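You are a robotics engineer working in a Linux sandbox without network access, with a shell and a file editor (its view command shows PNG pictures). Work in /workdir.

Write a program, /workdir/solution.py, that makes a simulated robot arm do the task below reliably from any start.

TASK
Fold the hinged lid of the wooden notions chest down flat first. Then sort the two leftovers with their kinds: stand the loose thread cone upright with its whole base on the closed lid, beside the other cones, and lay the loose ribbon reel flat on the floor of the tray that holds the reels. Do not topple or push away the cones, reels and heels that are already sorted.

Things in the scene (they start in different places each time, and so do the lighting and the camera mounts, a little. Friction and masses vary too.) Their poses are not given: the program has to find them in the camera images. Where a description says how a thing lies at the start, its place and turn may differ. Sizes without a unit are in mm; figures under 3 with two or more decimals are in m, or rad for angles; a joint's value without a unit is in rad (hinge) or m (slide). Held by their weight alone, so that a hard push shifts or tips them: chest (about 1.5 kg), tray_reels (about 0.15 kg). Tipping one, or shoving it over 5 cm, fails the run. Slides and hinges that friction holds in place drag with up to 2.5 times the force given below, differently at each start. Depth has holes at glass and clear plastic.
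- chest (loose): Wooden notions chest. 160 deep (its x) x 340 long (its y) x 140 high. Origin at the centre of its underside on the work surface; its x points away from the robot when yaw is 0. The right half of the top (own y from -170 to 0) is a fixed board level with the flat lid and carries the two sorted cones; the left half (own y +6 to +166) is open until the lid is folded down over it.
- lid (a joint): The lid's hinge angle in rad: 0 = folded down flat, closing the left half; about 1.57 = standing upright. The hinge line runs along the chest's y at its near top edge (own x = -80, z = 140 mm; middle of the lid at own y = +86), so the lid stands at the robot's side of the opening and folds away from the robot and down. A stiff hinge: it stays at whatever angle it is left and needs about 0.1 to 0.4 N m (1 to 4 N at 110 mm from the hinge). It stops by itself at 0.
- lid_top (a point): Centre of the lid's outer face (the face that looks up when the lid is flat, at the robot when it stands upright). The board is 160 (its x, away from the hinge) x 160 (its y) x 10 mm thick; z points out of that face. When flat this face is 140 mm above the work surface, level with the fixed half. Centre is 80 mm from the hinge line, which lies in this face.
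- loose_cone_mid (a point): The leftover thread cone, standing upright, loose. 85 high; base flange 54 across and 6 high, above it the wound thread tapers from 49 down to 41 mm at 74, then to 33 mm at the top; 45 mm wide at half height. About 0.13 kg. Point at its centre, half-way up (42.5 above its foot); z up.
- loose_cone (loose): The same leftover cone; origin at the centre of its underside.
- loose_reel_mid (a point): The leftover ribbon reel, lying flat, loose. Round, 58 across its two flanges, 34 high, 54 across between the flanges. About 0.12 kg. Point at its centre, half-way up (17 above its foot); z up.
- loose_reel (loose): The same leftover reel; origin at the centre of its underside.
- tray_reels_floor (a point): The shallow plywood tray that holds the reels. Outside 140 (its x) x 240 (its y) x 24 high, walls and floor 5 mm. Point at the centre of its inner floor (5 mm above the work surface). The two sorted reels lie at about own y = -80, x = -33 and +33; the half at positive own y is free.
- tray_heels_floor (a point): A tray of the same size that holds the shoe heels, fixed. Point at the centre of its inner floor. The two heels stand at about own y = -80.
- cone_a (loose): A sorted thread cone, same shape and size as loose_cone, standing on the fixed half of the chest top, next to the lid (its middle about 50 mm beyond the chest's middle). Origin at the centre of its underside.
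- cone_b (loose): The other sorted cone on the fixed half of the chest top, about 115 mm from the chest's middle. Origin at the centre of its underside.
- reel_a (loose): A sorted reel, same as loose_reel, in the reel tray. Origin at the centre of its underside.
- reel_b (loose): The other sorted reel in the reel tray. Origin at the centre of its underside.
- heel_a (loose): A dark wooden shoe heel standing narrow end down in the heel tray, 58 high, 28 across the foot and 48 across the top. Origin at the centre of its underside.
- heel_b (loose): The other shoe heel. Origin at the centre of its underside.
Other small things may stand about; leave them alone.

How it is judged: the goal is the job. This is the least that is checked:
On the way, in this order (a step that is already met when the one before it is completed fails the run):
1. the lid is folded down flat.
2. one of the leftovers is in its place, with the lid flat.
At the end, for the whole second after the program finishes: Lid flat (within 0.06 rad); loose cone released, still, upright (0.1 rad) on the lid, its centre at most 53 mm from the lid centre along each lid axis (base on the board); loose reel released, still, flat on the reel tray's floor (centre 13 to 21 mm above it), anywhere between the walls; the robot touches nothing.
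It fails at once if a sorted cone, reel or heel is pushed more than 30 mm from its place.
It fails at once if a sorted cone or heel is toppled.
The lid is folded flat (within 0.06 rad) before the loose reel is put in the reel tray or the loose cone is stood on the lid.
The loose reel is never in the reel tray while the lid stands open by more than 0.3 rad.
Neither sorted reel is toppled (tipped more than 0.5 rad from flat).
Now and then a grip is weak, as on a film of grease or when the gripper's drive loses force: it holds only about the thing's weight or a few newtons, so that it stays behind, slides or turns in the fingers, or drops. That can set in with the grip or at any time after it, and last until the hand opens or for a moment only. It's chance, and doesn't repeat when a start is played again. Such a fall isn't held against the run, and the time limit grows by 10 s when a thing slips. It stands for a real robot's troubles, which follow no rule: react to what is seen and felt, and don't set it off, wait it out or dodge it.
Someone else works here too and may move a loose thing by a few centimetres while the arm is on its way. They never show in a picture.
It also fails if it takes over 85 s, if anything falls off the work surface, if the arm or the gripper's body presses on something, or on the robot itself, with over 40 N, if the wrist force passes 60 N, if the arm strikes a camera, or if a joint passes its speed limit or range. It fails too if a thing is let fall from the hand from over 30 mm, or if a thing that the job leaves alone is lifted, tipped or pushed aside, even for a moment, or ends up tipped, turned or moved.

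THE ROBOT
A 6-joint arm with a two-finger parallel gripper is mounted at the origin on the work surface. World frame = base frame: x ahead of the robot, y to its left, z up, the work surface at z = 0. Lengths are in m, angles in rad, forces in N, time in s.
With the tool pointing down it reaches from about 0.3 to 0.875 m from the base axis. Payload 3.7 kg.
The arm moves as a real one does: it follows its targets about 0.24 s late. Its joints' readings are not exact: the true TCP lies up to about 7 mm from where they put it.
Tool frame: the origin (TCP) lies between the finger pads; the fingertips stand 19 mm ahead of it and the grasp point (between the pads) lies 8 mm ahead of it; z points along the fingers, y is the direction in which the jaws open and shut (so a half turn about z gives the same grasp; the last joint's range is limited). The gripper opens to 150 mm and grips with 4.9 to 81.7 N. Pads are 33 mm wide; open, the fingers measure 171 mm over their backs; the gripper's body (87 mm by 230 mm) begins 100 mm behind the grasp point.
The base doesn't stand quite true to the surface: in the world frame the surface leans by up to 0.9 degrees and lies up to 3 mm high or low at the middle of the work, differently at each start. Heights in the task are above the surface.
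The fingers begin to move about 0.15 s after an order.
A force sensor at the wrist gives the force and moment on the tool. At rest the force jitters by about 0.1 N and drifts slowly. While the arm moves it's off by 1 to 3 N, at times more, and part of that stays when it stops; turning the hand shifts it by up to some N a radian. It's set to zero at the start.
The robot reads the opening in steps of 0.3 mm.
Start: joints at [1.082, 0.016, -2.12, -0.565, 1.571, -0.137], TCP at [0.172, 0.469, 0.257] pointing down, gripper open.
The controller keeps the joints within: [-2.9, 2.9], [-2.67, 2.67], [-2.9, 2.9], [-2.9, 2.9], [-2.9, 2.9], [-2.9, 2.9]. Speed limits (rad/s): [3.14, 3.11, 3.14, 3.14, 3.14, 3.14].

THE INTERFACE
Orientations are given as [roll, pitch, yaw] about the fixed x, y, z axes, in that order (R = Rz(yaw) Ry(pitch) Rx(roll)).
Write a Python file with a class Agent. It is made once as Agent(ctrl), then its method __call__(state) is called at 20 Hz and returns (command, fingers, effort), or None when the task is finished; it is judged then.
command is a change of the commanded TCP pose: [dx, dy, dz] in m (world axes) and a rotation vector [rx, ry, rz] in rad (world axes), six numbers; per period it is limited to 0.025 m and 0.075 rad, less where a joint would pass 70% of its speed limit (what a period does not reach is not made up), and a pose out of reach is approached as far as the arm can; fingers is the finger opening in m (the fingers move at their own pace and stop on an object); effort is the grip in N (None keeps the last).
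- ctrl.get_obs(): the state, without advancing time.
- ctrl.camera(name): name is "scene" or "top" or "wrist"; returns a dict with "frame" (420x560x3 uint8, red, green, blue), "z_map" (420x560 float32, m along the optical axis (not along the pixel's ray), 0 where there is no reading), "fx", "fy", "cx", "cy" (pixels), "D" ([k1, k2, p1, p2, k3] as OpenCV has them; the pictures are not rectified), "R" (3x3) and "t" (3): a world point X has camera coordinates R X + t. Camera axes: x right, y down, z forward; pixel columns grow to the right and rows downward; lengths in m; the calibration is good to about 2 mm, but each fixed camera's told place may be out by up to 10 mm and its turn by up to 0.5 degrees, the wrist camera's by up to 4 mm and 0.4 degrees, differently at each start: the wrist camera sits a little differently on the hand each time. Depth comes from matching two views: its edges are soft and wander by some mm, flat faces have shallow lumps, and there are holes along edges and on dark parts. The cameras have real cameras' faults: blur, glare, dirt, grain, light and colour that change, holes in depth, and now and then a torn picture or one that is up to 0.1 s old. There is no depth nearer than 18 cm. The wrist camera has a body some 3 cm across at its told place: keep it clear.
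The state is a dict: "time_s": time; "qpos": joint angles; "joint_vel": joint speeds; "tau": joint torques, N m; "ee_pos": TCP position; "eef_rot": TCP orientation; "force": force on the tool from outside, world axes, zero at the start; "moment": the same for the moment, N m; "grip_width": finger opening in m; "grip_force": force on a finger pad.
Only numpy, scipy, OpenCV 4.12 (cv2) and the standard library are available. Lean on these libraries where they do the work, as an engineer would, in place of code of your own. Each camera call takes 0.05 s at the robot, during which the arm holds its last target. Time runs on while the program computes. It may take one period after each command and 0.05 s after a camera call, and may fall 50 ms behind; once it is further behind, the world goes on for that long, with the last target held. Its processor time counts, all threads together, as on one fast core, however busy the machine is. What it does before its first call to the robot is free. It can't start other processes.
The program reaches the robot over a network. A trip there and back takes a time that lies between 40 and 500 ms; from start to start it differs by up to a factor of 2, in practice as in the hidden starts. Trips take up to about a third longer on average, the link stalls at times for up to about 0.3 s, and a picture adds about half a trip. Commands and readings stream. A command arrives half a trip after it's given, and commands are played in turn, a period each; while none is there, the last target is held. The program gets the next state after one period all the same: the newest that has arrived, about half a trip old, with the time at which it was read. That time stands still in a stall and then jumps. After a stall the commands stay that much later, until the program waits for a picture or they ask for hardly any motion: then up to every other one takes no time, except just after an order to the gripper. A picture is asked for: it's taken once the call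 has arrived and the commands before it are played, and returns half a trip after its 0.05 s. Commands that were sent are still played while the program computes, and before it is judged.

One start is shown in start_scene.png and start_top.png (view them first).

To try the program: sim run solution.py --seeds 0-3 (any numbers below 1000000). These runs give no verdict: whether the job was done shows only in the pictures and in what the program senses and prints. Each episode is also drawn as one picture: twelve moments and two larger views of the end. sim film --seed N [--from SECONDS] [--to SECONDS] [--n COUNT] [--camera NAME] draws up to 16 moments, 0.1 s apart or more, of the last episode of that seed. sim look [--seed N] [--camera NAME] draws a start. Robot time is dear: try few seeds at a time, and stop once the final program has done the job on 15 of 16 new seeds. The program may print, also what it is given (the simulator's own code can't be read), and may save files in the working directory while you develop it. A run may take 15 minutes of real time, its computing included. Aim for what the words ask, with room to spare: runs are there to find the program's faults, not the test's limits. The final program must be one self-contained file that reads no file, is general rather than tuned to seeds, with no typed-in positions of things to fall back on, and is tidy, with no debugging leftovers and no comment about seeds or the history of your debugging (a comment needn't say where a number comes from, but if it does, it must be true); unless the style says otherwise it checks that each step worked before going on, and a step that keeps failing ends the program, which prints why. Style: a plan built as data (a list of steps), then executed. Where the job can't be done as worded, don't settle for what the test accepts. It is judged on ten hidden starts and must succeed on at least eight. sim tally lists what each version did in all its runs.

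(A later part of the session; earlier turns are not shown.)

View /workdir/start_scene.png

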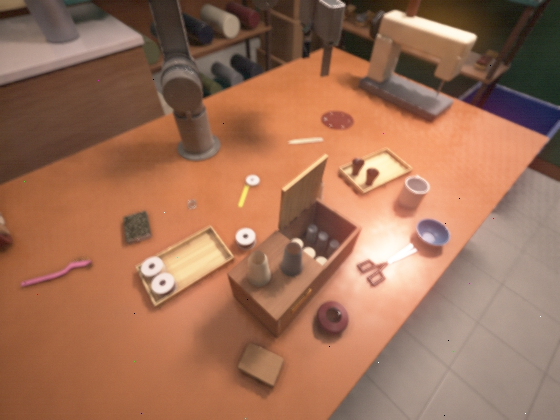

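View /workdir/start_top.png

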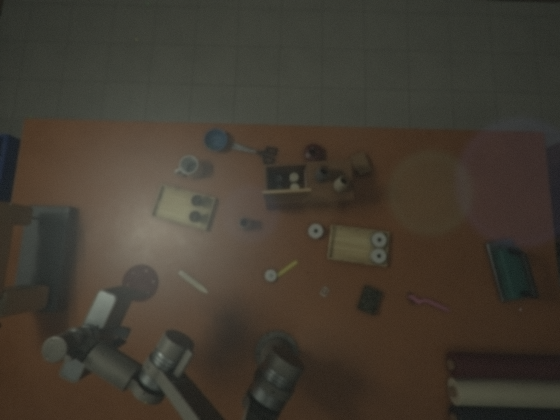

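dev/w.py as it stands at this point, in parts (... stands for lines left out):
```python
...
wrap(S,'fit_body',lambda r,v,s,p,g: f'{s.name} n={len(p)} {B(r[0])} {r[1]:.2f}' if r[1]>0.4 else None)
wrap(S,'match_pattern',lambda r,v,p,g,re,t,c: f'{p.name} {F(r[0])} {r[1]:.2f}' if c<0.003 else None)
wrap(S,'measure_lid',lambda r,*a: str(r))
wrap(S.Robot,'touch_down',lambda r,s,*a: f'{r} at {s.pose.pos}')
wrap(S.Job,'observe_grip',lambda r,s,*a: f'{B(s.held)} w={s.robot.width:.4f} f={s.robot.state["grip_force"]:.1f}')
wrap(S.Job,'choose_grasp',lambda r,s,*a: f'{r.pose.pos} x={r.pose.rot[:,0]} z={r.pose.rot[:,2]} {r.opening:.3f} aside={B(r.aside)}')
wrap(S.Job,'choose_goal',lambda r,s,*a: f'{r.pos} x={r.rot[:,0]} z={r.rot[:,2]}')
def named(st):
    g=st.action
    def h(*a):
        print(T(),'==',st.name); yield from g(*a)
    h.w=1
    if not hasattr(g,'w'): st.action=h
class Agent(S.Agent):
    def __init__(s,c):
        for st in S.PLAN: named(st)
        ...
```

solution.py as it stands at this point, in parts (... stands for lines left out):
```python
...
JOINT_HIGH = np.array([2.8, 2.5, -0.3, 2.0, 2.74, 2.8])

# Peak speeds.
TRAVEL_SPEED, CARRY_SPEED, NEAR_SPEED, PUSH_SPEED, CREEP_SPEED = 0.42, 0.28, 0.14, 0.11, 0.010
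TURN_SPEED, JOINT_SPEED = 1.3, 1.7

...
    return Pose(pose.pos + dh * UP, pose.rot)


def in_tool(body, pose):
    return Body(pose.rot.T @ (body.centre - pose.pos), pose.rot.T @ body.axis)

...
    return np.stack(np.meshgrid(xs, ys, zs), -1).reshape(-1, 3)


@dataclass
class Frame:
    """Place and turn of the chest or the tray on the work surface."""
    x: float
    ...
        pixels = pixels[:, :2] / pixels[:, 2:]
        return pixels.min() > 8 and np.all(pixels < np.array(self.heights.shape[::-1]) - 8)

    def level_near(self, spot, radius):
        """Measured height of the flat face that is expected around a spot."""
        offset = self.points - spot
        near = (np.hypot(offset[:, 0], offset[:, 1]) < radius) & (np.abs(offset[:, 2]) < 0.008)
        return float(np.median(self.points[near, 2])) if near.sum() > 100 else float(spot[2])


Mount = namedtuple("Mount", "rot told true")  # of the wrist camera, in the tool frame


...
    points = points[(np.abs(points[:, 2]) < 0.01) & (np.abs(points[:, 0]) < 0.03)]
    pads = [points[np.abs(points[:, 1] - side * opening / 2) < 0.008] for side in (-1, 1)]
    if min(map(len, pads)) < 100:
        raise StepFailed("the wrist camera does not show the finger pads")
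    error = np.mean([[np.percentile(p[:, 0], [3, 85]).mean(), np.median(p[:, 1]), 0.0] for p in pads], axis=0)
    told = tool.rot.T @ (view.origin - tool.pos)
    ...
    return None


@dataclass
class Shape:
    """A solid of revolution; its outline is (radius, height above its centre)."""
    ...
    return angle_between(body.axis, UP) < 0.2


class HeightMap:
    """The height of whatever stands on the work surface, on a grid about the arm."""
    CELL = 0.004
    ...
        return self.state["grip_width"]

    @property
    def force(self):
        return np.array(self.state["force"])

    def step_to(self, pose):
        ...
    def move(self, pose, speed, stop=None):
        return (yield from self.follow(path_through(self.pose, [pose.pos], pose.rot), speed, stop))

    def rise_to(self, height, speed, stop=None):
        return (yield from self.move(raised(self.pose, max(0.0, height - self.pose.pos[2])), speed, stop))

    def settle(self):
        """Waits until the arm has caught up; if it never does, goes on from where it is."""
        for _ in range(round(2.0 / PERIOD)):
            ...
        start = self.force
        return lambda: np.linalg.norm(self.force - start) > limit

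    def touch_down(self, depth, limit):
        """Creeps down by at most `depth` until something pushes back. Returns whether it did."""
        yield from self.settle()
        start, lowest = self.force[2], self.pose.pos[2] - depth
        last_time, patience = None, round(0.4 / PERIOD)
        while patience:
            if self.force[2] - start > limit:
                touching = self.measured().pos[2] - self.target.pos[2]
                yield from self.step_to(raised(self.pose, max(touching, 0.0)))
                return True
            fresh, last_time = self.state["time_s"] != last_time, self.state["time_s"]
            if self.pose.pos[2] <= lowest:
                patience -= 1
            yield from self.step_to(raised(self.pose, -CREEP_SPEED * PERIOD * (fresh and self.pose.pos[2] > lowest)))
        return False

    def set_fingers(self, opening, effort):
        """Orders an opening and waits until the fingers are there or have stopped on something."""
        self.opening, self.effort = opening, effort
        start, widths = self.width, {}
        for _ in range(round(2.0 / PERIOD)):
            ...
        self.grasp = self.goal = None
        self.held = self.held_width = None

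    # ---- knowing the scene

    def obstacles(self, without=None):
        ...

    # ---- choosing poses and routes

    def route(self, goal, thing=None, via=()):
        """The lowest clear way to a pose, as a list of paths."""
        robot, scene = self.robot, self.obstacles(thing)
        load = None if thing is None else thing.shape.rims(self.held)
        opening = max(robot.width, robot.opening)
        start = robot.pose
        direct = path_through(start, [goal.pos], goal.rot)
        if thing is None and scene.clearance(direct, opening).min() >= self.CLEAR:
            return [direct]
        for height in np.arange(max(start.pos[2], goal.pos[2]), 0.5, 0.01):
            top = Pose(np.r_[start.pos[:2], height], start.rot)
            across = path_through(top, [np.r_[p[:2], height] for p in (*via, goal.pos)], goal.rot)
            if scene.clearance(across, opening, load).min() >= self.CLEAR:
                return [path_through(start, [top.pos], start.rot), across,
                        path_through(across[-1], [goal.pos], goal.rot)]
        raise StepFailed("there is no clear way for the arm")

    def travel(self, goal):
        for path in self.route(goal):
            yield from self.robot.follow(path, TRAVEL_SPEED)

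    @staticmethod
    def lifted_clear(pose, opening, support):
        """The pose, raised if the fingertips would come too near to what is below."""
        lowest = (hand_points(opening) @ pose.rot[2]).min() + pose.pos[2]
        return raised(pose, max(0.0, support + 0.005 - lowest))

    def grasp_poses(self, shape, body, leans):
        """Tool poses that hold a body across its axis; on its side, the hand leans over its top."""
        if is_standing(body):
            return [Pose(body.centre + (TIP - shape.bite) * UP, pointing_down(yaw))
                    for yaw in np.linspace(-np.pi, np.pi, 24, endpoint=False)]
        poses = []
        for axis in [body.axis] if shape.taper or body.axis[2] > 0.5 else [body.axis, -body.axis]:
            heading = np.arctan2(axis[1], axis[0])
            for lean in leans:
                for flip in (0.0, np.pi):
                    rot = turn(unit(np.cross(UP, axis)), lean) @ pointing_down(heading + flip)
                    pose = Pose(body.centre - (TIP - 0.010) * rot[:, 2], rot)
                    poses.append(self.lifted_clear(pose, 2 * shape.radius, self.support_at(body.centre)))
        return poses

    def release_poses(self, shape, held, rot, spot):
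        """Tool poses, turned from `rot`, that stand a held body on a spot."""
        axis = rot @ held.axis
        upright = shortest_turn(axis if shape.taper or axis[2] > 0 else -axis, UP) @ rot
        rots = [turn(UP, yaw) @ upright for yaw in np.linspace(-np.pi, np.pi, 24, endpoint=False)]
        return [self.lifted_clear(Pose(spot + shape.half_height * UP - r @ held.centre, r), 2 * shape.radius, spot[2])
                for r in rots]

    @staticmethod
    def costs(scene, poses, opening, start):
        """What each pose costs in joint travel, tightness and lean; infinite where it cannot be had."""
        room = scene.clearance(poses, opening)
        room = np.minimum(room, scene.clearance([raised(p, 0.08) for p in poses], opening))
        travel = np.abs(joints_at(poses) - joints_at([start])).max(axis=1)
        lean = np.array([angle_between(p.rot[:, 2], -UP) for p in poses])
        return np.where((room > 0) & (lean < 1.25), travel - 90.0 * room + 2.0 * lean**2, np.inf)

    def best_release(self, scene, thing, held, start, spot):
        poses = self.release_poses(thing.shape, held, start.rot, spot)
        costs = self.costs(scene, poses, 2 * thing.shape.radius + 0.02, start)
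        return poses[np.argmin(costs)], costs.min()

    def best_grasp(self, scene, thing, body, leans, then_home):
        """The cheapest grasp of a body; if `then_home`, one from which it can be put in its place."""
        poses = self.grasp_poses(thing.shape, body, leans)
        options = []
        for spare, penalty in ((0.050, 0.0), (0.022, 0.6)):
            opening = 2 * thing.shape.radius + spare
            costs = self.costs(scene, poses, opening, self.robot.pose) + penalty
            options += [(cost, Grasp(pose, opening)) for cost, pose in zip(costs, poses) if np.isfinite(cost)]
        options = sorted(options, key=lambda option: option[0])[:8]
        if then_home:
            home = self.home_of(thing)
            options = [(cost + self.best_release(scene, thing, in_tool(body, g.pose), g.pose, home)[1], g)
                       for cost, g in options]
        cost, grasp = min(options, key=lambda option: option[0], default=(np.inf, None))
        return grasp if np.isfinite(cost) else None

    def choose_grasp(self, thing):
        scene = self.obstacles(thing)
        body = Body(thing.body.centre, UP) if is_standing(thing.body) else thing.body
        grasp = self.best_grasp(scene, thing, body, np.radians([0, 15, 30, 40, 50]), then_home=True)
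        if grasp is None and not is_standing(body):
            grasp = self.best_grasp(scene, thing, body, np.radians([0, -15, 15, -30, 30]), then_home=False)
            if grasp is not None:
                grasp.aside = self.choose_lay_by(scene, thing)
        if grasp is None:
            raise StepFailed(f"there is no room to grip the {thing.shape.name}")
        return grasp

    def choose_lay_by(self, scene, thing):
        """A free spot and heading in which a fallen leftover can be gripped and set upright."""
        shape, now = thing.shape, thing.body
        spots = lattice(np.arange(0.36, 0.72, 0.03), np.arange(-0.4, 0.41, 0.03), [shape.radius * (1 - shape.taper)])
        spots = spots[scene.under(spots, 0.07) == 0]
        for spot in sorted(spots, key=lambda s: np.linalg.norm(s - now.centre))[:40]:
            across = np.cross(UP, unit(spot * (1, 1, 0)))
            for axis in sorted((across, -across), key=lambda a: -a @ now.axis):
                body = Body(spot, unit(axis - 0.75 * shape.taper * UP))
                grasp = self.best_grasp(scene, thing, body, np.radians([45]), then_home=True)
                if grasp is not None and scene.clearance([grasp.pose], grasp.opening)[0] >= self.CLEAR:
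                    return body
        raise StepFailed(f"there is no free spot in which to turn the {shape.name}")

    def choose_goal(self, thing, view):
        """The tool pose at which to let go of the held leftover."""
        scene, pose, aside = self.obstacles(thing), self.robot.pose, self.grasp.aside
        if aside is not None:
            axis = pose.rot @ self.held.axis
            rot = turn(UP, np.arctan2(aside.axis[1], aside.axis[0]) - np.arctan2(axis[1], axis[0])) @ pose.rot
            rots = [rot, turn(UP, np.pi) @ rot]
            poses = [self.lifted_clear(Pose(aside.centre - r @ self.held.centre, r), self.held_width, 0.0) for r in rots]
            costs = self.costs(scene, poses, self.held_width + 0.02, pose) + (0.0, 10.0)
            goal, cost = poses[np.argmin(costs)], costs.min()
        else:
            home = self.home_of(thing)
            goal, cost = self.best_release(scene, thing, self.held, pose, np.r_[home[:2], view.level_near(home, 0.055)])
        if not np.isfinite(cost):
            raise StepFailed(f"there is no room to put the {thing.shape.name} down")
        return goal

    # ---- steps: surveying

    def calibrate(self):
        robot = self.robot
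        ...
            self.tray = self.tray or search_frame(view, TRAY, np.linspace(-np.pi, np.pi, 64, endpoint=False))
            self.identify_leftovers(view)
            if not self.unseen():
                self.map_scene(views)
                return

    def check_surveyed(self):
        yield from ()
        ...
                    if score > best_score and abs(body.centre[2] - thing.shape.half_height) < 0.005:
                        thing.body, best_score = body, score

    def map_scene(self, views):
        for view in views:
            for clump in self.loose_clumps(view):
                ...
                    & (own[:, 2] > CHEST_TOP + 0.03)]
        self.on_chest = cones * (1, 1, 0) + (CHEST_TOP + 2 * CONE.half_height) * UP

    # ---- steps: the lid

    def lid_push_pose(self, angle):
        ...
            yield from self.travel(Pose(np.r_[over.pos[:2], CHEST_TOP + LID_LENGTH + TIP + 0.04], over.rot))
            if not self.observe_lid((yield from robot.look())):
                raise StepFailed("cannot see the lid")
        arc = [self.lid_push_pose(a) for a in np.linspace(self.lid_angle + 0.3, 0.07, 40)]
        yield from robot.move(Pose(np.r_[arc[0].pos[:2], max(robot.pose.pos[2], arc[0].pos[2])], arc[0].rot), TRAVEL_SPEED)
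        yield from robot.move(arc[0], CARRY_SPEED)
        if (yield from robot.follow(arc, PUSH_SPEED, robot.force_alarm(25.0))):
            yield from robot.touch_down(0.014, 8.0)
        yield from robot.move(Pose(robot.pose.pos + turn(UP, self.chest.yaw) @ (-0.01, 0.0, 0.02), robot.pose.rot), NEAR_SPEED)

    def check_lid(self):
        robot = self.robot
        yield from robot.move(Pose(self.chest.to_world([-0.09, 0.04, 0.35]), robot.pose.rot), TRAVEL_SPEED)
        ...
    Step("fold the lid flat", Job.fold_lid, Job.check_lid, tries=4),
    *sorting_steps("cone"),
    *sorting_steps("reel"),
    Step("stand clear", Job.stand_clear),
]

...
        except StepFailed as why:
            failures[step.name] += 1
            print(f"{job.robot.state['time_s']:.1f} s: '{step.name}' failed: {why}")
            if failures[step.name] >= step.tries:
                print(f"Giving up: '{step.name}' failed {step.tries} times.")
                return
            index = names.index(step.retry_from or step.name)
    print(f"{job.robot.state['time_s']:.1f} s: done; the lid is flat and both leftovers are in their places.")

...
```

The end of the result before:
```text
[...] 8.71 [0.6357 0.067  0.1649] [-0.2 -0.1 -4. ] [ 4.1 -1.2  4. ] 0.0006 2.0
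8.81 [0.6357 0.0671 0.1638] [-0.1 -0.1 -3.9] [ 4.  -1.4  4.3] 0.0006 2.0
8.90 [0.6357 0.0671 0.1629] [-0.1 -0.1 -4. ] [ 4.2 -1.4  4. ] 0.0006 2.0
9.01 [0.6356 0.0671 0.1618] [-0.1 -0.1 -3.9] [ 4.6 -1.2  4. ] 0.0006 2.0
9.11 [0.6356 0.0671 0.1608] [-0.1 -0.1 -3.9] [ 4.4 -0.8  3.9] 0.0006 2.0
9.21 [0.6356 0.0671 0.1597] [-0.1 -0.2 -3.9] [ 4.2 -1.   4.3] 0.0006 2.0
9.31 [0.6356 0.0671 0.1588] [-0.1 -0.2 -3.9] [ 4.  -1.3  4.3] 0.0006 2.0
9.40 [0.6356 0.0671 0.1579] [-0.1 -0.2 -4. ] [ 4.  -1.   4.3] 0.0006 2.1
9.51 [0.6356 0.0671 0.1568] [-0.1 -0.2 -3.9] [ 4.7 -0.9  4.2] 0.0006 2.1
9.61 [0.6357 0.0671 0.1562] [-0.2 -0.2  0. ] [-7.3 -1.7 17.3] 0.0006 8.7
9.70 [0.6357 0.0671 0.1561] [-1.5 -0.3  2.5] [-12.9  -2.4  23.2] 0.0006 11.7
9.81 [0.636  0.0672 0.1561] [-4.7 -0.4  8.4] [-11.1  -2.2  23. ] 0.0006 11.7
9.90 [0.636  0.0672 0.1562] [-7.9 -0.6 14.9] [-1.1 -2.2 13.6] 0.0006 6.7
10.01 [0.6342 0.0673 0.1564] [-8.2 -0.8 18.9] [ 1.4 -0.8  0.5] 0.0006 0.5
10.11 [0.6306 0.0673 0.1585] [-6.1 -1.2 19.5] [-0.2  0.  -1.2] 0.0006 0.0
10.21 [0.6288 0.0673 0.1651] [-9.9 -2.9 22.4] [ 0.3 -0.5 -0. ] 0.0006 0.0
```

```bash
cd /workdir; cp solution.py dev/v1.py; python3 - <<'E'
s=open('solution.py').read()
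def rep(a,b):
    global s
    assert s.count(a)==1,a
    s=s.replace(a,b)
def between(a,b,new):
    global s
    i=s.index(a);j=s.index(b,i)
    s=s[:i]+new+s[j:]
rep("0.14, 0.11, 0.010","0.14, 0.11, 0.007")
rep('''def in_tool(body''','''def backed_off(pose, distance):
    return Pose(pose.pos - distance * pose.rot[:, 2], pose.rot)


def in_tool(body''')
between('''    def touch_down(self''','''    def set_fingers''','''    def touch_down(self, depth, limit):
        """Creeps down by at most `depth` until something pushes back, then eases off.

        It advances only on fresh readings, so that a stall in the link does not blind it.
        """
        yield from self.settle()
        start, lowest = self.force[2], self.pose.pos[2] - depth
        last_time, patience = None, round(0.4 / PERIOD)
        while patience:
            if self.force[2] - start > limit:
                overshoot = max(self.measured().pos[2] - self.target.pos[2], 0.0)
                yield from self.step_to(raised(self.pose, overshoot + 0.0007))
                return
            fresh, last_time = self.state["time_s"] != last_time, self.state["time_s"]
            arrived = self.pose.pos[2] <= lowest
            patience -= arrived
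            yield from self.step_to(raised(self.pose, -CREEP_SPEED * PERIOD if fresh and not arrived else 0.0))

''')
rep('''    @property
    def force(self):''','''    @property
    def squeeze(self):
        return self.state["grip_force"]

    @property
    def force(self):''')
between('''@dataclass
class Grasp''','''    # ---- knowing the scene''','''@dataclass
class Grasp:
    pose: Pose
    opening: float
    aside: Body = None      # where to lay the thing first, if it cannot be set upright from here


Hold = namedtuple("Hold", "body width squeeze")     # a leftover in the hand, in the tool frame


class Job:
    """What is known of the scene, and the actions and checks that the plan's steps name."""
    SURVEY_HEIGHT = 0.44
    HOVER = 0.035           # the gap at which the hand, or what it holds, stops to look
    CLEAR = 0.018           # the margin kept while travelling
    TEST_LIFT = 0.015
    MOST_LEAN = 1.25
    LEANS = np.radians([0, -20, 20, -30, 30, -40, 40, -50, 50])

    def __init__(self, robot):
        self.robot = robot
        self.chest = self.tray = self.lid_angle = None
        self.leftovers = {"cone": Leftover(CONE), "reel": Leftover(REEL)}
        self.clutter = HeightMap()      # everything but the chest, the tray and the leftovers
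        self.on_chest = self.in_tray = np.zeros((0, 3))     # the sorted things, in those frames
        self.grasp = self.hold = self.goal = None

''')
between('''    def route(self''','''    # ---- steps: surveying''','''    def route(self, goal, thing=None, via=()):
        """The lowest clear way to a pose, with `thing` in the hand, as a list of paths."""
        robot, scene, start = self.robot, self.obstacles(thing), self.robot.pose
        opening = max(robot.width, robot.opening)
        if thing is None:
            load, sag = None, 0.0
            direct = path_through(start, [goal.pos], goal.rot)
            if scene.clearance(direct, opening).min() >= self.CLEAR:
                return [direct]
        else:
            load, sag = thing.shape.rims(self.hold.body), 0.015
        for height in np.arange(max(start.pos[2], goal.pos[2]), 0.5, 0.01):
            top = Pose(np.r_[start.pos[:2], height], start.rot)
            across = path_through(top, [np.r_[p[:2], height] for p in (*via, goal.pos)], goal.rot)
            if scene.clearance([raised(p, -sag) for p in across], opening, load).min() >= self.CLEAR:
                return [path_through(start, [top.pos], start.rot), across,
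                        path_through(across[-1], [goal.pos], goal.rot)]
        raise StepFailed("there is no clear way for the arm")

    def travel(self, goal):
        for path in self.route(goal):
            yield from self.robot.follow(path, TRAVEL_SPEED)

    @staticmethod
    def tips_clear(pose, support):
        """The pose, raised if the fingertips would come too near to what is below."""
        lowest = pose.pos[2] + TIP * pose.rot[2, 2] - np.abs(pose.rot[2, :2]) @ (PAD_HALF, 0.045)
        return raised(pose, max(0.0, support + 0.005 - lowest))

    def grasp_poses(self, shape, body, endwise):
        """Tool poses with level jaws that hold a body across its axis, or end to end."""
        if is_standing(body):
            yaws, leans, bite = np.linspace(-np.pi, np.pi, 24, endpoint=False), self.LEANS[:3], shape.bite
        else:
            heading = np.arctan2(body.axis[1], body.axis[0]) + endwise * np.pi / 2
            yaws, leans, bite = (heading, heading + np.pi), self.LEANS, 0.010
        support = self.support_at(body.centre)
        rots = [pointing_down(yaw) @ turn([0, 1, 0], lean) for yaw in yaws for lean in leans]
        return [self.tips_clear(backed_off(Pose(body.centre, rot), TIP - bite), support) for rot in rots]

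    def resting_poses(self, shape, held, rots, spot):
        """Tool poses with the given turns in which a held body rests on a spot."""
        rims = shape.rims(held)
        return [self.tips_clear(Pose(np.r_[(spot - rot @ held.centre)[:2], spot[2] - (rims @ rot[2]).min()], rot), spot[2])
                for rot in rots]

    def costs(self, scene, poses, opening, start):
        """What each pose costs in joint travel, tightness and lean; infinite where it cannot be had."""
        room = np.min([scene.clearance(some, opening) for some in
                       (poses, [raised(p, 0.08) for p in poses], [backed_off(p, 0.08) for p in poses])], axis=0)
        travel = np.abs(joints_at(poses) - joints_at([start])).max(axis=1)
        lean = np.array([angle_between(p.rot[:, 2], -UP) for p in poses])
        cost = travel - 70.0 * room + 2.0 * lean**2 + 1.0 * (lean > 0.1)
        return np.where((room > 0) & (lean < self.MOST_LEAN), cost, np.inf)

    def best_release(self, scene, shape, held, start, spot):
        """The cheapest tool pose that stands a held body on a spot, and its cost."""
        top = held.axis if shape.taper or held.axis[2] < 0 else -held.axis
        if angle_between(top, -UP) > self.MOST_LEAN:
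            return None, np.inf
        upright = shortest_turn(start.rot @ top, UP) @ start.rot
        rots = [turn(UP, yaw) @ upright for yaw in np.linspace(-np.pi, np.pi, 24, endpoint=False)]
        poses = self.resting_poses(shape, held, rots, spot)
        costs = self.costs(scene, poses, 2 * shape.radius + 0.02, start)
        return poses[np.argmin(costs)], costs.min()

    def best_grasp(self, scene, shape, body, home=None, endwise=False):
        """The cheapest grasp of a body (from which it can be stood on `home`), or None."""
        poses = self.grasp_poses(shape, body, endwise)
        span = 2 * (shape.half_height if endwise else shape.radius)
        openings = np.minimum(span + np.array([0.075, 0.048, 0.022]), FULL_OPENING)
        costs = np.array([self.costs(scene, poses, opening, self.robot.pose) + penalty
                          for opening, penalty in zip(openings, (0.0, 0.3, 0.9))])
        best, best_cost, compared = None, np.inf, 0
        for i in np.argsort(costs.min(axis=0)):
            cost = costs[:, i].min()
            if compared == 5 or not np.isfinite(cost):
                break
            if home is not None:
                cost += self.best_release(scene, shape, in_tool(body, poses[i]), poses[i], home)[1]
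            compared += np.isfinite(cost)
            if cost < best_cost:
                best, best_cost = Grasp(poses[i], openings[costs[:, i].argmin()]), cost
        return best

    def choose_grasp(self, thing):
        scene, shape, body = self.obstacles(thing), thing.shape, squared_up(thing.body)
        grasp = self.best_grasp(scene, shape, body, self.home_of(thing))
        if grasp is None and not is_standing(body):
            grasp = self.best_grasp(scene, shape, body) or self.best_grasp(scene, shape, body, endwise=True)
            if grasp is not None:
                grasp.aside = self.choose_lay_by(scene, thing)
        if grasp is None:
            raise StepFailed(f"there is no room to grip the {shape.name}")
        return grasp

    def choose_lay_by(self, scene, thing):
        """A free spot and heading in which a fallen leftover can be gripped and set upright."""
        shape, now = thing.shape, thing.body
        spots = lattice(np.arange(0.40, 0.72, 0.03), np.arange(-0.39, 0.4, 0.03), [shape.radius * (1 - shape.taper)])
        spots = spots[scene.under(spots, 0.08) == 0]
        for spot in sorted(spots, key=lambda s: np.linalg.norm(s - now.centre))[:15]:
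            across = np.cross(UP, unit(spot * (1, 1, 0)))
            for axis in sorted((across, -across), key=lambda a: -a @ now.axis):
                body = Body(spot, unit(axis - 0.75 * shape.taper * UP))
                grasp = self.best_grasp(scene, shape, body, self.home_of(thing))
                if grasp is not None and scene.clearance([grasp.pose], grasp.opening)[0] >= self.CLEAR:
                    return body
        raise StepFailed(f"there is no free spot in which to turn the {shape.name}")

    def choose_goal(self, thing):
        """The tool pose at which to let go of the held leftover."""
        scene, pose, aside, held = self.obstacles(thing), self.robot.pose, self.grasp.aside, self.hold.body
        if aside is None:
            goal, cost = self.best_release(scene, thing.shape, held, pose, self.home_of(thing))
        else:
            axis = pose.rot @ held.axis
            swing = np.arctan2(aside.axis[1], aside.axis[0]) - np.arctan2(axis[1], axis[0])
            rots = [turn(UP, swing + extra) @ pose.rot for extra in (0.0, np.pi)]
            poses = self.resting_poses(thing.shape, held, rots, aside.centre * (1, 1, 0))
            costs = self.costs(scene, poses, self.hold.width + 0.02, pose) + (0.0, 10.0)
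            goal, cost = poses[np.argmin(costs)], costs.min()
        return goal if np.isfinite(cost) else None

''')
rep('''class HeightMap:''','''def squared_up(body):
    return Body(body.centre, UP) if is_standing(body) else body


class HeightMap:''')
rep('''                self.map_scene(views)
                return
''','''                for seen in views:
                    self.map_scene(seen)
                return
''')
between('''    def map_scene''','''    # ---- steps: the lid''','''    def map_scene(self, view):
        """Adds what a view shows to the things that are to be left alone."""
        for clump in self.loose_clumps(view):
            middle = np.median(clump[:, :2], axis=0)
            if all(np.linalg.norm(middle - t.body.centre[:2]) > 0.065 for t in self.leftovers.values()):
                self.clutter.add_points(clump)
        points = view.points[view.points[:, 2] > 0.03]
        own = self.tray.to_own(points)
        reels = own[(outside_box(own[:, 0], own[:, 1], TRAY_HALF) < 0) & (own[:, 2] < 0.05) & (own[:, 1] < 0)]
        self.in_tray = np.vstack([self.in_tray, reels])
        own = self.chest.to_own(points)
        cones = own[(outside_box(own[:, 0], own[:, 1], CHEST_HALF) < 0) & (own[:, 1] < -0.015)
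                    & (own[:, 2] > CHEST_TOP + 0.03)]
        self.on_chest = np.vstack([self.on_chest, cones * (1, 1, 0) + (CHEST_TOP + 2 * CONE.half_height) * UP])

''')
rep("np.linspace(self.lid_angle + 0.3, 0.07, 40)","np.linspace(self.lid_angle + 0.3, 0.06, 40)")
rep("touch_down(0.014, 8.0)","touch_down(0.013, 5.0)")
between('''    def check_lid''','''@dataclass
class Step''','''    def over_chest(self):
        return Pose(self.chest.to_world([-0.09, 0.04, 0.35]), pointing_down(self.chest.yaw))

    def see_lid_flat(self):
        view = yield from self.robot.look()
        if not self.observe_lid(view):
            raise StepFailed("cannot see the lid")
        if self.lid_angle > LID_FLAT:
            raise StepFailed(f"the lid is open by {self.lid_angle:.2f} rad")
        return view

    def check_lid(self):
        yield from self.robot.move(self.over_chest(), TRAVEL_SPEED)
        self.map_scene((yield from self.see_lid_flat()))

    # ---- steps: a leftover

    def hover_by(self, thing, pose):
        """The pose drawn back along the fingers until they are clear of a leftover."""
        nearest = ((thing.shape.rims(thing.body) - pose.pos) @ pose.rot[:, 2]).min()
        return backed_off(pose, max(0.0, TIP - nearest + self.HOVER))

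    def search(self, thing):
        """Looks for a leftover from above where it last was, then from the viewpoints."""
        robot, last = self.robot, thing.body.centre[:2]
        radius = np.clip(np.linalg.norm(last) - 0.07, 0.36, 0.72)
        over = Pose(np.r_[unit(last) * radius, 0.34], pointing_down(np.arctan2(last[1], last[0])))
        robot.opening = 0.0
        for pose in [over, *self.viewpoints()]:
            yield from self.travel(pose)
            view = yield from robot.look()
            self.chest = track_frame(view, CHEST, self.chest) or self.chest
            self.tray = track_frame(view, TRAY, self.tray) or self.tray
            if self.spot(view, thing, 1.0):
                return
        raise StepFailed(f"cannot find the {thing.shape.name}")

    def approach(self, thing):
        """Brings the open hand up to a leftover that is seen to stay where it is."""
        robot = self.robot
        if self.grasp is not None and not self.spot((yield from robot.look()), thing, 0.15):
            yield from self.search(thing)
        for _ in range(5):
            if self.is_home(thing):
                thing.placed, self.grasp = True, None
                return
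            self.grasp, before = self.choose_grasp(thing), thing.body
            robot.opening = self.grasp.opening
            yield from self.travel(self.hover_by(thing, self.grasp.pose))
            if not self.spot((yield from robot.look()), thing, 0.12):
                yield from self.search(thing)
                continue
            shift = thing.body.centre - before.centre
            aligned = thing.body.axis @ before.axis
            if np.linalg.norm(shift) < 0.010 and (aligned if thing.shape.taper else abs(aligned)) > 0.98:
                moved = Pose(self.grasp.pose.pos + shift, self.grasp.pose.rot)
                self.grasp.pose = self.tips_clear(moved, self.support_at(thing.body.centre))
                return
        raise StepFailed(f"the {thing.shape.name} does not stay still")

    def grip(self, thing):
        """Puts the open fingers around a leftover, sees that it is there, grips and lifts it a little."""
        robot, pose = self.robot, self.grasp.pose
        hover, expected = self.hover_by(thing, pose), in_tool(squared_up(thing.body), pose)
        yield from robot.set_fingers(self.grasp.opening, LIGHT_GRIP)
        yield from robot.move(hover, NEAR_SPEED)
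        seen = None
        if (yield from robot.move(pose, NEAR_SPEED, robot.force_alarm(12.0))):
            seen = self.body_in_hand((yield from robot.look()), thing, expected)
        if seen is None or np.linalg.norm(seen.centre - expected.centre) > 0.009:
            yield from robot.move(hover, NEAR_SPEED)
            raise StepFailed(f"the {thing.shape.name} is not between the fingers")
        yield from robot.set_fingers(0.0, GRIP)
        self.hold = Hold(Body(expected.centre * (1, 0, 1), expected.axis), robot.width, robot.squeeze)
        yield from robot.move(raised(pose, self.TEST_LIFT), NEAR_SPEED)

    def check_grip(self, thing):
        """Sees that the leftover came up with the hand; if not, sets it back and lets go."""
        robot, before = self.robot, self.hold.body
        if (yield from self.observe_hold(thing)):
            slid = robot.pose.rot @ (self.hold.body.centre - before.centre)
            if np.linalg.norm(slid) < 0.006 and robot.squeeze > 0.7 * GRIP:
                return
            gap = max(0.0, self.TEST_LIFT + min(slid[2], 0.0))
            yield from robot.move(raised(robot.pose, -max(0.0, gap - 0.004)), NEAR_SPEED / 2)
            yield from robot.touch_down(min(gap, 0.004), 4.0)
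        yield from self.let_go(thing, self.grasp.opening)
        raise StepFailed(f"the grip on the {thing.shape.name} did not hold")

    def body_in_hand(self, view, thing, expected):
        """A leftover as seen between the fingers, in the tool frame, or None."""
        shape, guess = thing.shape, from_tool(expected, view.tool)
        points = view.points[np.linalg.norm(view.points - guess.centre, axis=1) < shape.half_height + 0.03]
        points = points[points[:, 2] > self.obstacles(thing).under(points, 0.008) + 0.012]
        if len(points) < 150:
            return None
        best, best_score = None, 0.4
        for swing in (0.0, 0.7, -0.7):
            axis = turn(view.tool.rot[:, 1], swing) @ guess.axis
            body, score = fit_body(view, shape, points, Body(guess.centre, axis))
            if score > best_score:
                best, best_score = in_tool(body, view.tool), score
            if score > SURE_FIT:
                break
        return best

    def observe_hold(self, thing):
        """Notes how a leftover sits in the hand now. Returns the view, or None if it is gone."""
        robot, shape, (body, width, _) = self.robot, thing.shape, self.hold
        view = yield from robot.look()
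        if robot.width < 0.025:
            return None
        if shape.taper and robot.width < width - 0.0005:
            body = Body(body.centre - min((width - robot.width) / shape.taper, 0.04) * body.axis, body.axis)
        seen = self.body_in_hand(view, thing, body) or body
        axis = seen.axis if angle_between(seen.axis, body.axis) > 0.07 else body.axis
        self.hold = Hold(Body(seen.centre, axis), robot.width, robot.squeeze)
        thing.body = from_tool(self.hold.body, view.tool)
        return view

    def hold_changed(self):
        return abs(self.robot.width - self.hold.width) > 0.0008 or self.robot.squeeze < 0.6 * self.hold.squeeze

    def let_go(self, thing, opening):
        robot = self.robot
        yield from robot.set_fingers(opening, LIGHT_GRIP)
        thing.body, self.hold = from_tool(self.hold.body, robot.pose), None
        yield from robot.move(self.hover_by(thing, robot.pose), CARRY_SPEED)

    def carry(self, thing):
        """Takes a leftover to just above its place, stopping to look whenever the hold changes."""
        robot = self.robot
        for _ in range(6):
            self.goal = self.choose_goal(thing)
            if self.goal is None and self.grasp.aside is None:
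                self.grasp.aside = self.choose_lay_by(self.obstacles(thing), thing)
                self.goal = self.choose_goal(thing)
            if self.goal is None:
                raise GiveUp(f"there is no room to put the {thing.shape.name} down")
            above, now = raised(self.goal, self.HOVER), robot.pose
            if np.linalg.norm(above.pos - now.pos) < 0.02 and np.trace(above.rot.T @ now.rot) > 2.9:
                return
            for path in self.route(above, thing, self.way_in(thing)):
                if not (yield from robot.follow(path, CARRY_SPEED, self.hold_changed)):
                    break
            view = yield from self.observe_hold(thing)
            if view is None:
                self.hold = None
                raise StepFailed(f"the {thing.shape.name} dropped from the hand")
            self.update_home(view, thing)
        raise StepFailed(f"the {thing.shape.name} keeps slipping")

    def way_in(self, thing):
        """The cone comes in over the lid's own edge, well away from the sorted cones."""
        x, y, _ = self.chest.to_own(thing.body.centre)
        if thing.shape is CONE and self.grasp.aside is None and x < -CHEST_HALF[0] and y < LID_MIDDLE - 0.04:
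            return [self.chest.to_world([min(x, -CHEST_HALF[0] - 0.05), LID_MIDDLE - 0.02, 0.0])]
        return []

    def set_down(self, thing):
        """Lowers a leftover until it is felt to touch, and lets go."""
        robot, gap = self.robot, 0.005
        bump = robot.force_alarm(8.0)
        yield from robot.move(Pose(np.r_[self.goal.pos[:2], robot.pose.pos[2]], self.goal.rot), NEAR_SPEED)
        yield from robot.move(raised(self.goal, gap), NEAR_SPEED / 2, lambda: bump() or self.hold_changed())
        if not bump() and robot.width > 0.025:
            yield from robot.touch_down(robot.pose.pos[2] - self.goal.pos[2] + gap, 3.5)
        yield from self.let_go(thing, max(self.hold.width, 2 * thing.shape.radius) + 0.02)

    def check_placed(self, thing):
        for _ in range(2):
            view = yield from self.robot.look()
            self.update_home(view, thing)
            if self.spot(view, thing, 0.12):
                if not self.is_home(thing):
                    break
                thing.placed, self.grasp = True, None
                return
        raise StepFailed(f"the {thing.shape.name} is not yet in its place")

    # ---- steps: the end

    def stand_clear(self):
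        self.robot.opening = 0.0
        yield from self.travel(self.over_chest())

    def check_chest(self):
        """Sees that the lid and the cone have stayed as they were left."""
        cone = self.leftovers["cone"]
        view = yield from self.see_lid_flat()
        if not (self.spot(view, cone, 0.12) and self.is_home(cone)):
            cone.placed = False
            yield from self.search(cone)
            raise StepFailed("the cone was not seen on the lid")


''')
rep('''Step("stand clear", Job.stand_clear),''','''Step("stand clear", Job.stand_clear, Job.check_chest, retry_from="approach the cone"),''')
rep('''            if failures[step.name] >= step.tries:
                print(f"Giving up: '{step.name}' failed {step.tries} times.")
                return
''','''            if job.hold is not None:
                print("Giving up: starting over would drop what is in the hand.")
                return
            if failures[step.name] >= step.tries:
                print(f"Giving up: '{step.name}' failed {step.tries} times.")
                return
''')
rep('raise GiveUp(','raise StepFailed(')
between('''    def level_near''','''Mount = ''','''    def level_near(self, spot, radius):
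        """Measured height of the flat face that is expected around a spot."""
        offset = self.points - spot
        near = (np.hypot(offset[:, 0], offset[:, 1]) < radius) & (np.abs(offset[:, 2]) < 0.008)
        return float(np.median(self.points[near, 2])) if near.sum() > 100 else float(spot[2])


''')
between('''    def rise_to''','''    def settle''','')
open('solution.py','w').write(s)

w=open('dev/w.py').read()
w=w.replace("'observe_grip',lambda r,s,*a: f'{B(s.held)}","'observe_hold',lambda r,s,*a: f'{B(s.hold.body)}")
w=w.replace("wrap(S.Job,'choose_goal',lambda r,s,*a: f'","wrap(S.Job,'choose_goal',lambda r,s,*a: r and f'")
w=w.replace("f'{r} at {s.pose.pos}'","f'at {s.pose.pos} F={s.force}'")
w=w.replace("print(T(),'==',st.name);","print(T(),'==',st.name); A[0].step=st.name; A[0].job=a[0];")
open('dev/w.py','w').write(w)
open('dev/drop.py','w').write(w.replace("class Agent(S.Agent)","class Base(S.Agent)")+'''
class Agent(Base):
    """opens the fingers once during the carry, to test the recovery"""
    THING='cone'; DELAY=(0.8,2.0)
    n=0; t0=None; step=''
    def __call__(s,st):
        r=super().__call__(st)
        if r is not None and s.step=='carry the '+s.THING and s.t0 is None:
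            s.t0=st['time_s']+s.DELAY[0]+(s.job.chest.x*977%1)*(s.DELAY[1]-s.DELAY[0])
        if r is not None and s.t0 and st['time_s']>s.t0 and s.n<4:
            if s.n==0: print(T(),'TEST DROP at',st['ee_pos'])
            s.n+=1; return r[0],0.075,r[2]
        return r
''')
E
sim run dev/drop.py --seeds 4-6 > dev/o2.txt; grep -v "match_pattern\|measure_lid" dev/o2.txt | awk '/^seed/{p=0;print;next} /peaks/{print} /carry the cone/{p=1} /approach the reel/{p=0} /done|Giving|saved/{print;next} p' | cut -c1-210
```

```text
seed 4: ran (68.49 s, 2.08 s of it while the program computed)
  peaks (forces smoothed over 0.04 s; joint_speed as a share of its limit): {'wrist_N': 11.9, 'joint_speed': 0.49}
     16.1 == carry the cone
     16.1 choose_goal [ 0.7088 -0.0472  0.1996] x=[0.9659 0.2588 0.    ] z=[ 0. -0. -1.]
     17.6 TEST DROP at [ 0.5784 -0.0158  0.2319]
     18.7 observe_hold [0.0002 0.0004 0.0171] [-0.  0. -1.] w=0.0006 f=0.0
    18.7 s: 'carry the cone' failed: the cone dropped from the hand
     18.7 == approach the cone
     20.5 fit_body cone n=1422 [ 0.5636 -0.0199  0.0229] [-0.993   0.0654 -0.0985] 0.96
     20.5 fit_body cone n=1422 [ 0.5648 -0.0198  0.0233] [ 0.9667 -0.0649  0.2477] 0.86
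     20.5 choose_grasp [ 0.5636 -0.0199  0.0319] x=[ 0.9978 -0.0657  0.    ] z=[-0. -0. -1.] 0.129 aside=[ 0.49   -0.09    0.0238] [-0.18   -0.9797 -0.0879]
     22.4 fit_body cone n=4044 [ 0.5626 -0.0219  0.0228] [-0.9931  0.0724 -0.0923] 0.98
     22.4 fit_body cone n=4044 [ 0.5643 -0.0218  0.0233] [ 0.9678 -0.0466  0.2474] 0.88
     22.4 == grip the cone
     24.0 fit_body cone n=4969 [ 0.5632 -0.0224  0.0227] [-0.9928  0.0788 -0.0906] 0.98
     25.7 fit_body cone n=4753 [ 0.563  -0.0216  0.0368] [-0.9933  0.0667 -0.0939] 0.97
     25.7 observe_hold [0.0001 0.0001 0.0094] [-0.9957 -0.007   0.0923] w=0.0450 f=29.9
     25.7 == carry the cone
     25.7 choose_goal [ 0.4899 -0.0901  0.0329] x=[0.1737 0.9848 0.    ] z=[ 0.  0. -1.]
     28.4 fit_body cone n=4799 [ 0.4905 -0.0897  0.0596] [-0.1732 -0.9811 -0.0858] 0.92
     28.4 observe_hold [-0.0002  0.0004  0.0094] [-0.9957 -0.007   0.0923] w=0.0450 f=29.9
     28.4 choose_goal [ 0.4897 -0.0897  0.0329] x=[0.1737 0.9848 0.    ] z=[ 0.  0. -1.]
     28.4 == set the cone down
     31.0 touch_down at [ 0.4897 -0.0897  0.033 ] F=[-2.7273  0.5482  7.9244]
     32.5 fit_body cone n=4117 [ 0.4916 -0.0885  0.0232] [0.1471 0.9575 0.2481] 0.87
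     32.5 fit_body cone n=4117 [ 0.4913 -0.0901  0.0226] [-0.1782 -0.9797 -0.0921] 0.98
    32.5 s: 'set the cone down' failed: the cone is not yet in its place
     32.5 == approach the cone
     32.7 fit_body cone n=4058 [ 0.4916 -0.0883  0.0232] [0.1716 0.9526 0.251 ] 0.88
     32.7 fit_body cone n=4058 [ 0.4912 -0.0901  0.0226] [-0.1788 -0.9791 -0.097 ] 0.97
     32.7 choose_grasp [ 0.49   -0.0969  0.0299] x=[0.1154 0.6323 0.766 ] z=[ 0.1376  0.7536 -0.6428] 0.129 aside=None
     37.8 fit_body cone n=1384 [ 0.4909 -0.0844  0.0229] [0.1686 0.9527 0.2527] 0.87
     37.8 fit_body cone n=1384 [ 0.4907 -0.0856  0.0225] [-0.185  -0.9777 -0.0998] 0.97
     37.8 choose_grasp [ 0.4894 -0.0923  0.0299] x=[-0.1195 -0.6316 -0.766 ] z=[ 0.1424  0.7527 -0.6428] 0.129 aside=None
     40.5 fit_body cone n=2447 [ 0.4941 -0.0783  0.0238] [0.1671 0.9493 0.2662] 0.89
     40.5 fit_body cone n=2447 [ 0.4938 -0.0803  0.0238] [-0.1861 -0.9779 -0.0948] 0.97
     40.5 == grip the cone
     42.4 fit_body cone n=2547 [ 0.4933 -0.08    0.0236] [-0.1801 -0.9785 -0.1003] 0.86
     44.0 fit_body cone n=4028 [ 0.4949 -0.0762  0.0355] [-0.1877 -0.9764 -0.1065] 0.99
     44.0 observe_hold [ 0.0009 -0.      0.0147] [ 0.7125  0.0011 -0.7016] w=0.0453 f=29.8
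     44.0 == carry the cone
     44.0 choose_goal [ 0.7008 -0.0383  0.1922] x=[ 0.5318 -0.4577  0.7125] z=[ 0.539  -0.466  -0.7016]
     47.7 fit_body cone n=4063 [ 0.7089 -0.0447  0.2267] [ 0.0158 -0.0089  0.9998] 0.97
     47.7 observe_hold [0.0017 0.0001 0.0138] [ 0.7125  0.0011 -0.7016] w=0.0453 f=29.8
     47.7 choose_goal [ 0.7046 -0.0407  0.191 ] x=[ 0.5318 -0.4577  0.7125] z=[ 0.539  -0.466  -0.7016]
     47.7 == set the cone down
     51.2 touch_down at [ 0.7046 -0.0407  0.1884] F=[0.0511 1.6427 2.0572]
     52.9 fit_body cone n=3263 [ 0.7137 -0.0475  0.1824] [0.0252 0.0107 0.9996] 0.95
    67.0 s: done; the lid is flat and both leftovers are in their places.
    saved /workdir/dev/data/r1709935.pkl
seed 5: ran (21.47 s, 0.84 s of it while the program computed)
  peaks (forces smoothed over 0.04 s; joint_speed as a share of its limit): {'wrist_N': 12.74, 'joint_speed': 0.42}
     17.1 == carry the cone
     17.1 choose_goal [0.634  0.0068 0.2   ] x=[ 0.9659 -0.2588 -0.    ] z=[-0. -0. -1.]
     18.3 TEST DROP at [0.4542 0.0654 0.2285]
     19.4 observe_hold [0.0004 0.0002 0.0175] [-0.  0. -1.] w=0.0006 f=0.0
    19.4 s: 'carry the cone' failed: the cone dropped from the hand
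     19.4 == approach the cone
     19.5 fit_body cone n=1574 [0.5361 0.129  0.0217] [ 0.5045  0.8597 -0.0796] 0.85
     19.5 fit_body cone n=1574 [0.5363 0.1281 0.0223] [-0.4791 -0.8438  0.242 ] 0.76
    19.5 s: 'approach the cone' failed: there is no room to grip the cone
     19.5 == approach the cone
     19.8 fit_body cone n=1588 [0.5329 0.1247 0.0224] [ 0.4654  0.8797 -0.0977] 0.92
     19.8 fit_body cone n=1588 [0.5325 0.1233 0.023 ] [-0.4234 -0.8708  0.2497] 0.86
    19.8 s: 'approach the cone' failed: there is no room to grip the cone
     19.8 == approach the cone
     20.0 fit_body cone n=1579 [0.5322 0.1238 0.0226] [ 0.4802  0.8722 -0.0936] 0.92
     20.0 fit_body cone n=1579 [0.5323 0.1228 0.023 ] [-0.4605 -0.8552  0.2378] 0.85
    20.0 s: 'approach the cone' failed: there is no room to grip the cone
    Giving up: 'approach the cone' failed 3 times.
    saved /workdir/dev/data/r1698853.pkl
seed 6: ran (22.71 s, 1.09 s of it while the program computed)
  peaks (forces smoothed over 0.04 s; joint_speed as a share of its limit): {'wrist_N': 14.05, 'joint_speed': 0.37}
     18.4 == carry the cone
     18.4 choose_goal [0.6873 0.1402 0.1998] x=[0.7071 0.7071 0.    ] z=[ 0. -0. -1.]
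     19.4 TEST DROP at [ 0.5281 -0.042   0.1994]
     20.6 observe_hold [0.0001 0.0003 0.0173] [ 0.  0. -1.] w=0.0006 f=0.0
    20.6 s: 'carry the cone' failed: the cone dropped from the hand
     20.6 == approach the cone
     20.8 fit_body cone n=2118 [0.5541 0.0388 0.0224] [ 0.3502  0.9317 -0.096 ] 0.97
     20.8 fit_body cone n=2118 [0.5536 0.0372 0.0229] [-0.308  -0.9181  0.2494] 0.90
    20.8 s: 'approach the cone' failed: there is no room to grip the cone
     20.8 == approach the cone
     21.0 fit_body cone n=2123 [0.5541 0.0388 0.0226] [ 0.3536  0.9303 -0.098 ] 0.97
     21.0 fit_body cone n=2123 [0.5539 0.0377 0.023 ] [-0.3118 -0.9154  0.2545] 0.88
    21.0 s: 'approach the cone' failed: there is no room to grip the cone
     21.0 == approach the cone
     21.2 fit_body cone n=2128 [0.5543 0.0392 0.0225] [ 0.3518  0.9304 -0.1026] 0.97
     21.2 fit_body cone n=2128 [0.5539 0.0374 0.0231] [-0.3338 -0.9084  0.2518] 0.89
    21.2 s: 'approach the cone' failed: there is no room to grip the cone
    Giving up: 'approach the cone' failed 3 times.
    saved /workdir/dev/data/r1699260.pkl
seed 4 drawn, picture: /workdir/pics/film_17_4.png
seed 5 drawn, picture: /workdir/pics/film_17_5.png
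seed 6 drawn, picture: /workdir/pics/film_17_6.png
```

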